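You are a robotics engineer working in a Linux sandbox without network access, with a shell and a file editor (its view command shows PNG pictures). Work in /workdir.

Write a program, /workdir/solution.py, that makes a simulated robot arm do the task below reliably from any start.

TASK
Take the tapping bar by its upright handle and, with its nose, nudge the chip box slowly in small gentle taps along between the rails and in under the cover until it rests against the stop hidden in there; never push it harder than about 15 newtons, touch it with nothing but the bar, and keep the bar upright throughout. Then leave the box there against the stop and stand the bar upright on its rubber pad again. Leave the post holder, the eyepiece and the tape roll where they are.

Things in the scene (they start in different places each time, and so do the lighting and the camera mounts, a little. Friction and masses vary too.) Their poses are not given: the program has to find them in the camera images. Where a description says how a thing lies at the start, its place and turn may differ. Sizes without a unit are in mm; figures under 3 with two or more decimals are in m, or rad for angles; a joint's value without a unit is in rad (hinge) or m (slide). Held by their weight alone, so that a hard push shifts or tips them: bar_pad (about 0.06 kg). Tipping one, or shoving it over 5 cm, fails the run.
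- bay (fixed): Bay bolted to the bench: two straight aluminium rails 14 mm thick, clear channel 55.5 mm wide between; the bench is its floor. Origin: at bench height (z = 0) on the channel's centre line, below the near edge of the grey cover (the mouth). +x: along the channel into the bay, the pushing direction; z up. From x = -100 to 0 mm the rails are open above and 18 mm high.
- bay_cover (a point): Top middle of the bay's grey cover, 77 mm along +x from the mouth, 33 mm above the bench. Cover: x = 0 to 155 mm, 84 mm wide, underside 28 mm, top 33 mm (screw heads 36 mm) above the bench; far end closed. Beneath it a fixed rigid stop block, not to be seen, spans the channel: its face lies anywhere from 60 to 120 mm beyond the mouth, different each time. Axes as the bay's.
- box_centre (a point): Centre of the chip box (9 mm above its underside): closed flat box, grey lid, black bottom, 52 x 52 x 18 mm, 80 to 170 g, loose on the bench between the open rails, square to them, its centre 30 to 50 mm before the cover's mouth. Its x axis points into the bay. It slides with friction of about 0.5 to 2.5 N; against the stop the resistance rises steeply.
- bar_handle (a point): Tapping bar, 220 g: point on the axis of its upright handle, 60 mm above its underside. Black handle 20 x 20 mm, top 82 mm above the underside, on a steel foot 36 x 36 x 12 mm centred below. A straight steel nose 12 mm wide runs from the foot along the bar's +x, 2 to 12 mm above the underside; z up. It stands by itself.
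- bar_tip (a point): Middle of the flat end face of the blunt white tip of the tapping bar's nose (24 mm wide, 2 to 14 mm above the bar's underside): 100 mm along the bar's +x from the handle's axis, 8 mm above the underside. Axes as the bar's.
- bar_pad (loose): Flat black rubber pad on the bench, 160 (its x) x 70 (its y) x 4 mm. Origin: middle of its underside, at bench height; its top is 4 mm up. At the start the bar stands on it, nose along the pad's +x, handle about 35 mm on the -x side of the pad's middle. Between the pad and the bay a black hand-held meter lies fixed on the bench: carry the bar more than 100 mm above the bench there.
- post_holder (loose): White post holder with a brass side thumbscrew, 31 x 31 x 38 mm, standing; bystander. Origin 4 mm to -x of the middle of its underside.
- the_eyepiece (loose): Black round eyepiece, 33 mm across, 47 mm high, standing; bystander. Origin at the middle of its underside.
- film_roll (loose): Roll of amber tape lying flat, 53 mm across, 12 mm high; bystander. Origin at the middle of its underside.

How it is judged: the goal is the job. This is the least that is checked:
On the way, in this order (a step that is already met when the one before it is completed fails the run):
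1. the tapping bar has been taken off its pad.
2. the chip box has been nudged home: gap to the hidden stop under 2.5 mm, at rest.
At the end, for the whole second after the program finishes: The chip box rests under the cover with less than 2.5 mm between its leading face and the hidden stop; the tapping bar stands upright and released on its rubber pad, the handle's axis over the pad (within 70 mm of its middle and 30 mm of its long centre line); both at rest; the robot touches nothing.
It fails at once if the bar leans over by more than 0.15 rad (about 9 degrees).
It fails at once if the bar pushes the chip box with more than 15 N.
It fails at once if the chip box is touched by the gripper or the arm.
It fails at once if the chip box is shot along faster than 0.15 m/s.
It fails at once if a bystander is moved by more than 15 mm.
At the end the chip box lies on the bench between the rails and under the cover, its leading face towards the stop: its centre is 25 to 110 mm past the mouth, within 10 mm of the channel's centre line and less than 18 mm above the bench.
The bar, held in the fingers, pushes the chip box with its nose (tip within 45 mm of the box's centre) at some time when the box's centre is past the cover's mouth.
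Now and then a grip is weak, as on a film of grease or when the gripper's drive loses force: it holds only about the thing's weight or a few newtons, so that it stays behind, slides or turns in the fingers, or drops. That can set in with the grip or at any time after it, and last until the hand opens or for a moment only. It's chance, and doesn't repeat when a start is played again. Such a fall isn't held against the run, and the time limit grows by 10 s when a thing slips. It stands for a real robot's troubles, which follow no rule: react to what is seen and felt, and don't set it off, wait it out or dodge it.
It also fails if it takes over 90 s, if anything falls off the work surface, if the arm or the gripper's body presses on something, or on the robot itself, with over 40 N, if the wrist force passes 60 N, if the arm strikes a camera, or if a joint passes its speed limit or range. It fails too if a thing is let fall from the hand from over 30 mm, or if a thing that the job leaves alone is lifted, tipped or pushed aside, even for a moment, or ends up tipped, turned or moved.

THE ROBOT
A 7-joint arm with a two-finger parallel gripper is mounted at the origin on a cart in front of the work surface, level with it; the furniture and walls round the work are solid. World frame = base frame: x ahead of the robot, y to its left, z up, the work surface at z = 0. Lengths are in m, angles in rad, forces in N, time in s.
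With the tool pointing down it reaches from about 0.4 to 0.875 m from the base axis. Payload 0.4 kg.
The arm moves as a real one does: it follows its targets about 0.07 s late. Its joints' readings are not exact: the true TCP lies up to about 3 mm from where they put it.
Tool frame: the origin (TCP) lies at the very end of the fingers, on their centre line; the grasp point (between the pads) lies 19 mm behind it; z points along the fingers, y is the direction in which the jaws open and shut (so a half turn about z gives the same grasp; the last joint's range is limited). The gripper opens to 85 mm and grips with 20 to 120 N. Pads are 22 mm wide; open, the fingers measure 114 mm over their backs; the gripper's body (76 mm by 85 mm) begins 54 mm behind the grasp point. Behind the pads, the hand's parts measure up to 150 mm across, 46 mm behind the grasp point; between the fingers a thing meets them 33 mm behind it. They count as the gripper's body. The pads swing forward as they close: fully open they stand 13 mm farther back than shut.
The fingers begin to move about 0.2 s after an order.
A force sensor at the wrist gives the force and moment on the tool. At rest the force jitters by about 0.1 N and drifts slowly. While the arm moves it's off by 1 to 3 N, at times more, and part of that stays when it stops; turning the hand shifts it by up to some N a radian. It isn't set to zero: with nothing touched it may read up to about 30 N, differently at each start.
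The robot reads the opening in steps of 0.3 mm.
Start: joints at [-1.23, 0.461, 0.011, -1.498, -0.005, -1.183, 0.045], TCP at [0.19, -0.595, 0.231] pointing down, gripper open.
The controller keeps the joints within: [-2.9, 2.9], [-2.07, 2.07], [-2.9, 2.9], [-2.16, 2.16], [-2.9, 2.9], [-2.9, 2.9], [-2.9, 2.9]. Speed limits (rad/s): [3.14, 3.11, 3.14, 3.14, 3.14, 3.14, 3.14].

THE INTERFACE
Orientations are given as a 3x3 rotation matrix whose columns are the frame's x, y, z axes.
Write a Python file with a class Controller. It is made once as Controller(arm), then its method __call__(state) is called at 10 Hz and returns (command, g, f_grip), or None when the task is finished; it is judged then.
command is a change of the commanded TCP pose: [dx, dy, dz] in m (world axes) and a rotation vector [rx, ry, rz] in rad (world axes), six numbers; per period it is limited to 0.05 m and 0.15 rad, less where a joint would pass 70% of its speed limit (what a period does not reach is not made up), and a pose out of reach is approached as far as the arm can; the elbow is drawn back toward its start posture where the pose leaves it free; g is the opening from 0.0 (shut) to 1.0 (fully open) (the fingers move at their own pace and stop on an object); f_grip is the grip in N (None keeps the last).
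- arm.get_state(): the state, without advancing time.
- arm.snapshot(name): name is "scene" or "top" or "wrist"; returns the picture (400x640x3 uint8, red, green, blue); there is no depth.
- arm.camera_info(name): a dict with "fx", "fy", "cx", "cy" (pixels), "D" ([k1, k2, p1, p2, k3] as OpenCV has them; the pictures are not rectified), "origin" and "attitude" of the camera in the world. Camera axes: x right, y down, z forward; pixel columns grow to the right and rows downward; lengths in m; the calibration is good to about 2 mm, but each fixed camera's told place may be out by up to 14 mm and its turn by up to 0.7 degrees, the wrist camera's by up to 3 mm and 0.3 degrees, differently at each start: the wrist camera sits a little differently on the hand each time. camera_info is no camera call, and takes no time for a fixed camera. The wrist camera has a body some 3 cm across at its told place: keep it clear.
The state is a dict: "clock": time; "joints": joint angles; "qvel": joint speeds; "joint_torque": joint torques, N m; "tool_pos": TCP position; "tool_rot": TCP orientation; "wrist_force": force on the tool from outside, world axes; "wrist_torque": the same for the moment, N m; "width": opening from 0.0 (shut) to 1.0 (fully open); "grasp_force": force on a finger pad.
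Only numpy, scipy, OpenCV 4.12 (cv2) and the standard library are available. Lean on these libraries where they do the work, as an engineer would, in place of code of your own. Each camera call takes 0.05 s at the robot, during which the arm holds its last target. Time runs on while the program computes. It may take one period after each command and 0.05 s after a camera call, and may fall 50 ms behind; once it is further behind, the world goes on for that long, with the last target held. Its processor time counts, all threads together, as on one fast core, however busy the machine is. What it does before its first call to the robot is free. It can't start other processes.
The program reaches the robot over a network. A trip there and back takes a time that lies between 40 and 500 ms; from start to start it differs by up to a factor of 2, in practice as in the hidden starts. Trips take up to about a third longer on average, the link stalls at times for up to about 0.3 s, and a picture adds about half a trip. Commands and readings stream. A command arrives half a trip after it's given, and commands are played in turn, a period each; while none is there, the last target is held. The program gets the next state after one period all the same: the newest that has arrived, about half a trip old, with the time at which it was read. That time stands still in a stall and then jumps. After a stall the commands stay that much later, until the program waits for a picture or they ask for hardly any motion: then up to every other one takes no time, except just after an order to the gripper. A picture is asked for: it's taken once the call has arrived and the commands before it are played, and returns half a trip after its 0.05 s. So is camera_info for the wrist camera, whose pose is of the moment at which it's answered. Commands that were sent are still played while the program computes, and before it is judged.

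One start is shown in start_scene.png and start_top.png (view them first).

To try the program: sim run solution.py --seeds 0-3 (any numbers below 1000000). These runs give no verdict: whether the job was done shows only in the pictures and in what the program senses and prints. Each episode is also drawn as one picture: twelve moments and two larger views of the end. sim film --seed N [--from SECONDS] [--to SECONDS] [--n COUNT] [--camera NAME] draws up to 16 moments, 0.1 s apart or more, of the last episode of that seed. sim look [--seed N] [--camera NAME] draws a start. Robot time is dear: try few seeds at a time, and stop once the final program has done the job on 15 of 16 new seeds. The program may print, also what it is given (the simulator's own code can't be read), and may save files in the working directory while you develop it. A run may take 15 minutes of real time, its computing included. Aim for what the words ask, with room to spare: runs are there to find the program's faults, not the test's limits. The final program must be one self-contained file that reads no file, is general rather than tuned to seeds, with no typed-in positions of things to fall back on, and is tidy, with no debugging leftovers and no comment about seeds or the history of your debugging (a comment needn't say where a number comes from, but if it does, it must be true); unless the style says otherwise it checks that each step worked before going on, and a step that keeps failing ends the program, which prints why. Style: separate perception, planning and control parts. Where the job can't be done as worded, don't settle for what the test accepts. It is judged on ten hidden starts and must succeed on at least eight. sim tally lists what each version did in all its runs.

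View /workdir/start_scene.png

View /workdir/start_top.png

```bash
cd /workdir; ls -la; sim --help; sim run --help; sim look --help; sim film --help; nproc; python3 -V
```

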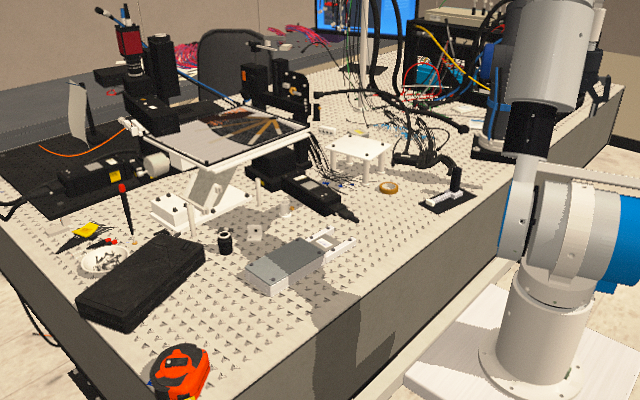

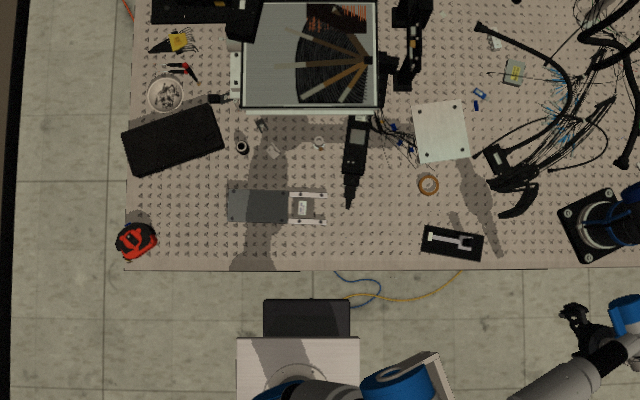

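```text
total 944
drwxr-xr-x  3 agent agent   4096 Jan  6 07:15 .
drwxr-xr-x 23 root  root    4096 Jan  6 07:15 ..
drwxr-xr-x  2 agent agent   4096 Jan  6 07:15 pics
-rw-r--r--  1 agent agent 500958 Jan  1  1970 start_scene.png
-rw-r--r--  1 agent agent 447698 Jan  1  1970 start_top.png
usage: sim [-h] {run,look,film,tally} ...

positional arguments:
  {run,look,film,tally}

options:
  -h, --help            show this help message and exit
usage: sim run [-h] [--seeds SEEDS] [--film] program

positional arguments:
  program

options:
  -h, --help     show this help message and exit
  --seeds SEEDS
  --film
usage: sim look [-h] [--seed SEED] [--camera CAMERA]

options:
  -h, --help       show this help message and exit
  --seed SEED
  --camera CAMERA
usage: sim film [-h] [--seed SEED] [--from START] [--to STOP] [--n N]
                [--camera CAMERA]

options:
  -h, --help       show this help message and exit
  --seed SEED
  --from START
  --to STOP
  --n N
  --camera CAMERA
4
Python 3.13.15
```

```bash
cd /workdir; ls pics; for s in 1 2 3; do sim look --seed $s; done; sim look --seed 1 --camera wrist; ls pics; python3 -c "import cv2,scipy,numpy;print(cv2.__version__,scipy.__version__,numpy.__version__)"; python3 -c "import matplotlib"
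```

```text
picture: /workdir/pics/look_1.png
picture: /workdir/pics/look_2.png
picture: /workdir/pics/look_3.png
picture: /workdir/pics/look_4.png
look_1.png
look_2.png
look_3.png
look_4.png
4.12.0 1.16.1 2.3.5
Traceback (most recent call last):
  File "<string>", line 1, in <module>
    import matplotlib
ModuleNotFoundError: No module named 'matplotlib'
```

View /workdir/pics/look_1.png

View /workdir/pics/look_2.png

View /workdir/pics/look_4.png

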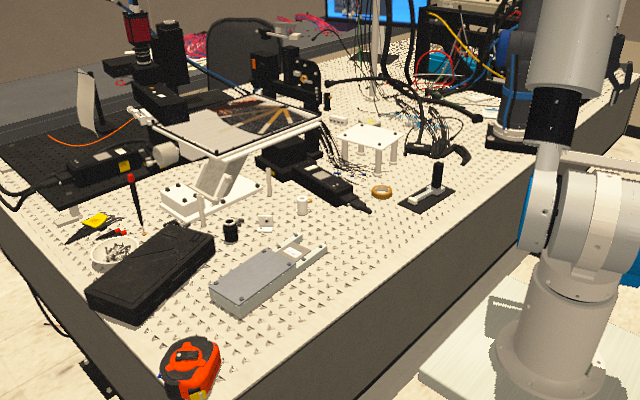

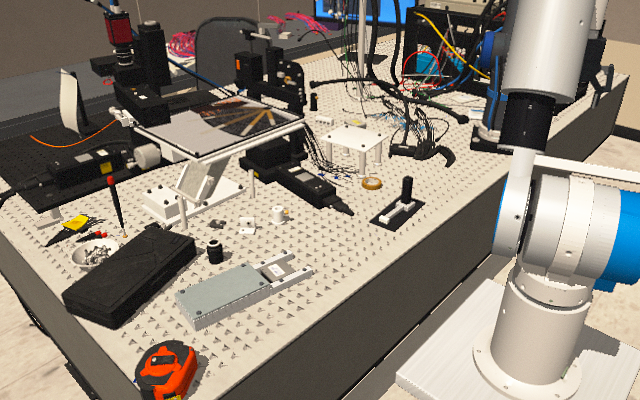

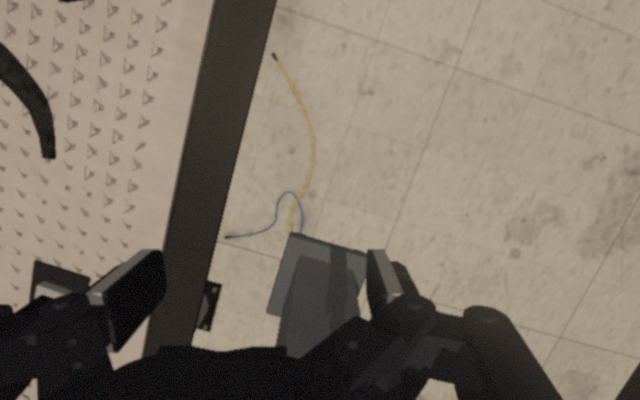

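```bash
cd /workdir; mkdir -p dev; cat > dev/p0.py <<'E'
import numpy as np, cv2, pickle, time, os
np.set_printoptions(precision=4, suppress=True)
class Controller:
    def __init__(s, arm):
        s.arm=arm; s.n=0
    def __call__(s, st):
        a=s.arm
        if s.n==0:
            print(st)
            d={'st':st}
            for c in ('top','scene','wrist'):
                i=a.camera_info(c); im=a.snapshot(c); d[c]=(i,im)
                if c!='scene':print(c,i, a.get_state()['clock'])
            k=len([f for f in os.listdir('/workdir/dev') if f.startswith('s0_')])
            pickle.dump(d,open('/workdir/dev/s0_%d_%d.pkl'%(k,os.getpid()),'wb'))
        s.n+=1
        if s.n>2: return None
        return np.zeros(6),1.0,None
E
sim run dev/p0.py --seeds 0-7 | head -80; ls dev pics
```

```text
seed 0: ran (2.33 s)
  peaks (forces smoothed over 0.04 s; joint_speed as a share of its limit): {'wrist_N': 0.03, 'joint_speed': 0.0}
  printed:
    {'clock': 0.0, 'joints': array([-1.2298,  0.4612,  0.0116, -1.4991, -0.0054, -1.1828,  0.045 ]), 'qvel': array([-0.0019, -0.0007, -0.0016, -0.0003,  0.0011,  0.0037,  0.0001]), 'joint_torque': array([ -0.0312, -33.7811,  -0.9937,  10.4283,  -0.421 ,   0.0041,
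             0.0303]), 'tool_pos': array([ 0.1899, -0.595 ,  0.2305]), 'tool_rot': array([[ 0.3039, -0.9527, -0.0004],
           [-0.9527, -0.3039,  0.0015],
           [-0.0015, -0.0001, -1.    ]]), 'wrist_force': array([ 2.4047,  4.6287, -7.7535]), 'wrist_torque': array([ 0.1548, -0.0077,  0.0423]), 'grasp_force': 0.0, 'width': 1.001592505854801}
    top {'fx': 529.5445982734003, 'fy': 529.5445982734003, 'cx': 321.98112502050674, 'cy': 196.6331514846041, 'D': array([-0.0958,  0.    ,  0.    ,  0.    ,  0.    ]), 'origin': array([ 0.4038, -0.0489,  1.3796]), 'attitude': array([[-0.003 , -0.9951,  0.0989],
           [-1.    ,  0.0029, -0.0014],
           [ 0.0011, -0.0989, -0.9951]])} 0.15
    wrist {'fx': 335.9602520791819, 'fy': 335.9602520791819, 'cx': 322.4022255405648, 'cy': 195.6704730143871, 'D': array([-0.0269,  0.    ,  0.    ,  0.    ,  0.    ]), 'origin': array([ 0.1883, -0.6638,  0.3739]), 'attitude': array([[-0.9529, -0.2929, -0.0791],
           [-0.3034,  0.92  ,  0.2482],
           [ 0.    ,  0.2605, -0.9655]])} 0.6833
seed 1: ran (2.6 s)
  peaks (forces smoothed over 0.04 s; joint_speed as a share of its limit): {'wrist_N': 0.03, 'joint_speed': 0.0}
  printed:
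    {'clock': 0.0, 'joints': array([-1.2298,  0.4612,  0.0116, -1.4991, -0.0054, -1.1828,  0.045 ]), 'qvel': array([-0.0016, -0.    ,  0.0019,  0.0013,  0.0013,  0.0023,  0.0006]), 'joint_torque': array([ -0.0268, -33.7482,  -0.9779,  10.4674,  -0.3917,   0.0168,
             0.0298]), 'tool_pos': array([ 0.1899, -0.595 ,  0.2305]), 'tool_rot': array([[ 0.3039, -0.9527, -0.0004],
           [-0.9527, -0.3039,  0.0014],
           [-0.0015, -0.0001, -1.    ]]), 'wrist_force': array([ 0.6912, -4.4077, -1.9992]), 'wrist_torque': array([ 0.013, -0.008,  0.012]), 'grasp_force': 0.0, 'width': 1.001592505854801}
    top {'fx': 529.5445982734003, 'fy': 529.5445982734003, 'cx': 321.98112502050674, 'cy': 196.6331514846041, 'D': array([-0.0958,  0.    ,  0.    ,  0.    ,  0.    ]), 'origin': array([ 0.3937, -0.0565,  1.3688]), 'attitude': array([[-0.019 , -0.997 ,  0.0751],
           [-0.9998,  0.0189, -0.0013],
           [-0.0001, -0.0751, -0.9972]])} 0.2
    wrist {'fx': 335.9602520791819, 'fy': 335.9602520791819, 'cx': 322.4022255405648, 'cy': 195.6704730143871, 'D': array([-0.0269,  0.    ,  0.    ,  0.    ,  0.    ]), 'origin': array([ 0.1883, -0.6638,  0.3739]), 'attitude': array([[-0.9529, -0.2929, -0.0791],
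           [-0.3034,  0.92  ,  0.2482],
           [ 0.    ,  0.2605, -0.9655]])} 0.95
seed 2: ran (2.57 s)
  peaks (forces smoothed over 0.04 s; joint_speed as a share of its limit): {'wrist_N': 0.03, 'joint_speed': 0.0}
  printed:
    {'clock': 0.0, 'joints': array([-1.2298,  0.4612,  0.0116, -1.4991, -0.0054, -1.1828,  0.045 ]), 'qvel': array([ 0.0011,  0.0007,  0.001 , -0.0017,  0.0011,  0.0013,  0.    ]), 'joint_torque': array([ -0.0318, -33.7784,  -1.027 ,  10.4279,  -0.4119,   0.0064,
            -0.0053]), 'tool_pos': array([ 0.1899, -0.595 ,  0.2305]), 'tool_rot': array([[ 0.3039, -0.9527, -0.0004],
           [-0.9527, -0.3039,  0.0014],
           [-0.0015, -0.0001, -1.    ]]), 'wrist_force': array([-0.1797, -1.6837, -6.6525]), 'wrist_torque': array([ 0.0348, -0.0985,  0.0232]), 'grasp_force': 0.0, 'width': 1.001592505854801}
    top {'fx': 529.5445982734003, 'fy': 529.5445982734003, 'cx': 321.98112502050674, 'cy': 196.6331514846041, 'D': array([-0.0958,  0.    ,  0.    ,  0.    ,  0.    ]), 'origin': array([ 0.387 , -0.0679,  1.4066]), 'attitude': array([[-0.0306, -0.9945,  0.0998],
           [-0.9995,  0.0312,  0.0048],
           [-0.0079, -0.0996, -0.995 ]])} 0.25
    wrist {'fx': 335.9602520791819, 'fy': 335.9602520791819, 'cx': 322.4022255405648, 'cy': 195.6704730143871, 'D': array([-0.0269,  0.    ,  0.    ,  0.    ,  0.    ]), 'origin': array([ 0.1883, -0.6638,  0.3739]), 'attitude': array([[-0.9529, -0.2929, -0.0791],
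           [-0.3034,  0.92  ,  0.2482],
           [ 0.    ,  0.2605, -0.9655]])} 0.9083
seed 3: ran (2.23 s)
  peaks (forces smoothed over 0.04 s; joint_speed as a share of its limit): {'wrist_N': 0.03, 'joint_speed': 0.0}
  printed:
    {'clock': 0.0, 'joints': array([-1.2298,  0.4612,  0.0116, -1.4991, -0.0054, -1.1828,  0.045 ]), 'qvel': array([ 0.0002,  0.0011, -0.0005, -0.0012,  0.0002, -0.0002, -0.0002]), 'joint_torque': array([  0.0016, -33.7644,  -1.0099,  10.3979,  -0.4128,   0.0255,
             0.0367]), 'tool_pos': array([ 0.1899, -0.595 ,  0.2305]), 'tool_rot': array([[ 0.3039, -0.9527, -0.0004],
           [-0.9527, -0.3039,  0.0014],
           [-0.0015, -0.0001, -1.    ]]), 'wrist_force': array([ 2.1833, -0.0077,  0.206 ]), 'wrist_torque': array([-0.0032, -0.03  ,  0.0149]), 'grasp_force': 0.0, 'width': 1.001592505854801}
    top {'fx': 529.5445982734003, 'fy': 529.5445982734003, 'cx': 321.98112502050674, 'cy': 196.6331514846041, 'D': array([-0.0958,  0.    ,  0.    ,  0.    ,  0.    ]), 'origin': array([ 0.4013, -0.0678,  1.3998]), 'attitude': array([[-0.0122, -0.9965,  0.0825],
           [-0.9999,  0.0121, -0.0019],
           [ 0.0009, -0.0825, -0.9966]])} 0.15
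    wrist {'fx': 335.9602520791819, 'fy': 335.9602520791819, 'cx': 322.4022255405648, 'cy': 195.6704730143871, 'D': array([-0.0269,  0.    ,  0.    ,  0.    ,  0.    ]), 'origin': array([ 0.1883, -0.6638,  0.3739]), 'attitude': array([[-0.9529, -0.2929, -0.0791],
           [-0.3034,  0.92  ,  0.2482],
           [ 0.    ,  0.2605, -0.9655]])} 0.6333
seed 4: ran (2.23 s)
  peaks (forces smoothed over 0.04 s; joint_speed as a share of its limit): {'wrist_N': 0.03, 'joint_speed': 0.0}
  printed:
    {'clock': 0.0, 'joints': array([-1.2298,  0.4612,  0.0116, -1.4991, -0.0054, -1.1828,  0.045 ]), 'qvel': array([-0.0006, -0.0007, -0.001 ,  0.0001,  0.0009,  0.0005, -0.0002]), 'joint_torque': array([ -0.02  , -33.805 ,  -1.0219,  10.4339,  -0.4278,   0.0497,
            -0.0132]), 'tool_pos': array([ 0.1899, -0.595 ,  0.2305]), 'tool_rot': array([[ 0.3039, -0.9527, -0.0004],
           [-0.9527, -0.3039,  0.0014],
           [-0.0015, -0.0001, -1.    ]]), 'wrist_force': array([-5.4348, -0.4555, -1.6434]), 'wrist_torque': array([-0.0196,  0.1463,  0.0478]), 'grasp_force': 0.0, 'width': 1.001592505854801}
    top {'fx': 529.5445982734003, 'fy': 529.5445982734003, 'cx': 321.98112502050674, 'cy': 196.6331514846041, 'D': array([-0.0958,  0.    ,  0.    ,  0.    ,  0.    ]), 'origin': array([ 0.3975, -0.0595,  1.3619]), 'attitude': array([[-0.0381, -0.9942,  0.101 ],
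           [-0.9993,  0.0375, -0.008 ],
           [ 0.0042, -0.1013, -0.9948]])} 0.1583
    wrist {'fx': 335.9602520791819, 'fy': 335.9602520791819, 'cx': 322.4022255405648, 'cy': 195.6704730143871, 'D': array([-0.0269,  0.    ,  0.    ,  0.    ,  0.    ]), 'origin': array([ 0.1883, -0.6638,  0.3739]), 'attitude': array([[-0.9529, -0.2929, -0.0791],
           [-0.3034,  0.92  ,  0.2482],
           [ 0.    ,  0.2605, -0.9655]])} 0.6167
seed 5: ran (2.5 s)
  peaks (forces smoothed over 0.04 s; joint_speed as a share of its limit): {'wrist_N': 0.03, 'joint_speed': 0.0}
  printed:
    {'clock': 0.0, 'joints': array([-1.2298,  0.4612,  0.0116, -1.4991, -0.0054, -1.1828,  0.045 ]), 'qvel': array([-0.0009, -0.0016,  0.0004, -0.0004,  0.001 , -0.0015, -0.0013]), 'joint_torque': array([ -0.0063, -33.813 ,  -0.9917,  10.3827,  -0.4337,  -0.0018,
             0.0437]), 'tool_pos': array([ 0.1899, -0.595 ,  0.2305]), 'tool_rot': array([[ 0.3039, -0.9527, -0.0004],
           [-0.9527, -0.3039,  0.0015],
           [-0.0015, -0.0001, -1.    ]]), 'wrist_force': array([ 1.0621, -5.4453, -1.0637]), 'wrist_torque': array([-0.369 , -0.0375, -0.1677]), 'grasp_force': 0.0, 'width': 1.001592505854801}
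    top {'fx': 529.5445982734003, 'fy': 529.5445982734003, 'cx': 321.98112502050674, 'cy': 196.6331514846041, 'D': array([-0.0958,  0.    ,  0.    ,  0.    ,  0.    ]), 'origin': array([ 0.3745, -0.0608,  1.3942]), 'attitude': array([[-0.0252, -0.9938,  0.1086],
           [-0.9997,  0.0248, -0.0046],
           [ 0.0019, -0.1087, -0.9941]])} 0.1167
    wrist {'fx': 335.9602520791819, 'fy': 335.9602520791819, 'cx': 322.4022255405648, 'cy': 195.6704730143871, 'D': array([-0.0269,  0.    ,  0.    ,  0.    ,  0.    ]), 'origin': array([ 0.1883, -0.6638,  0.3739]), 'attitude': array([[-0.9529, -0.2929, -0.0791],
           [-0.3034,  0.92  ,  0.2482],
           [ 0.    ,  0.2605, -0.9655]])} 0.875
seed 6: ran (2.29 s)
  peaks (forces smoothed over 0.04 s; joint_speed as a share of its limit): {'wrist_N': 0.03, 'joint_speed': 0.0}
dev:
p0.py
s0_0_933.pkl
s0_1_932.pkl
s0_2_935.pkl
s0_3_930.pkl
s0_4_969.pkl
s0_5_966.pkl
s0_6_963.pkl
s0_7_972.pkl

pics:
look_1.png
look_2.png
look_3.png
look_4.png
```

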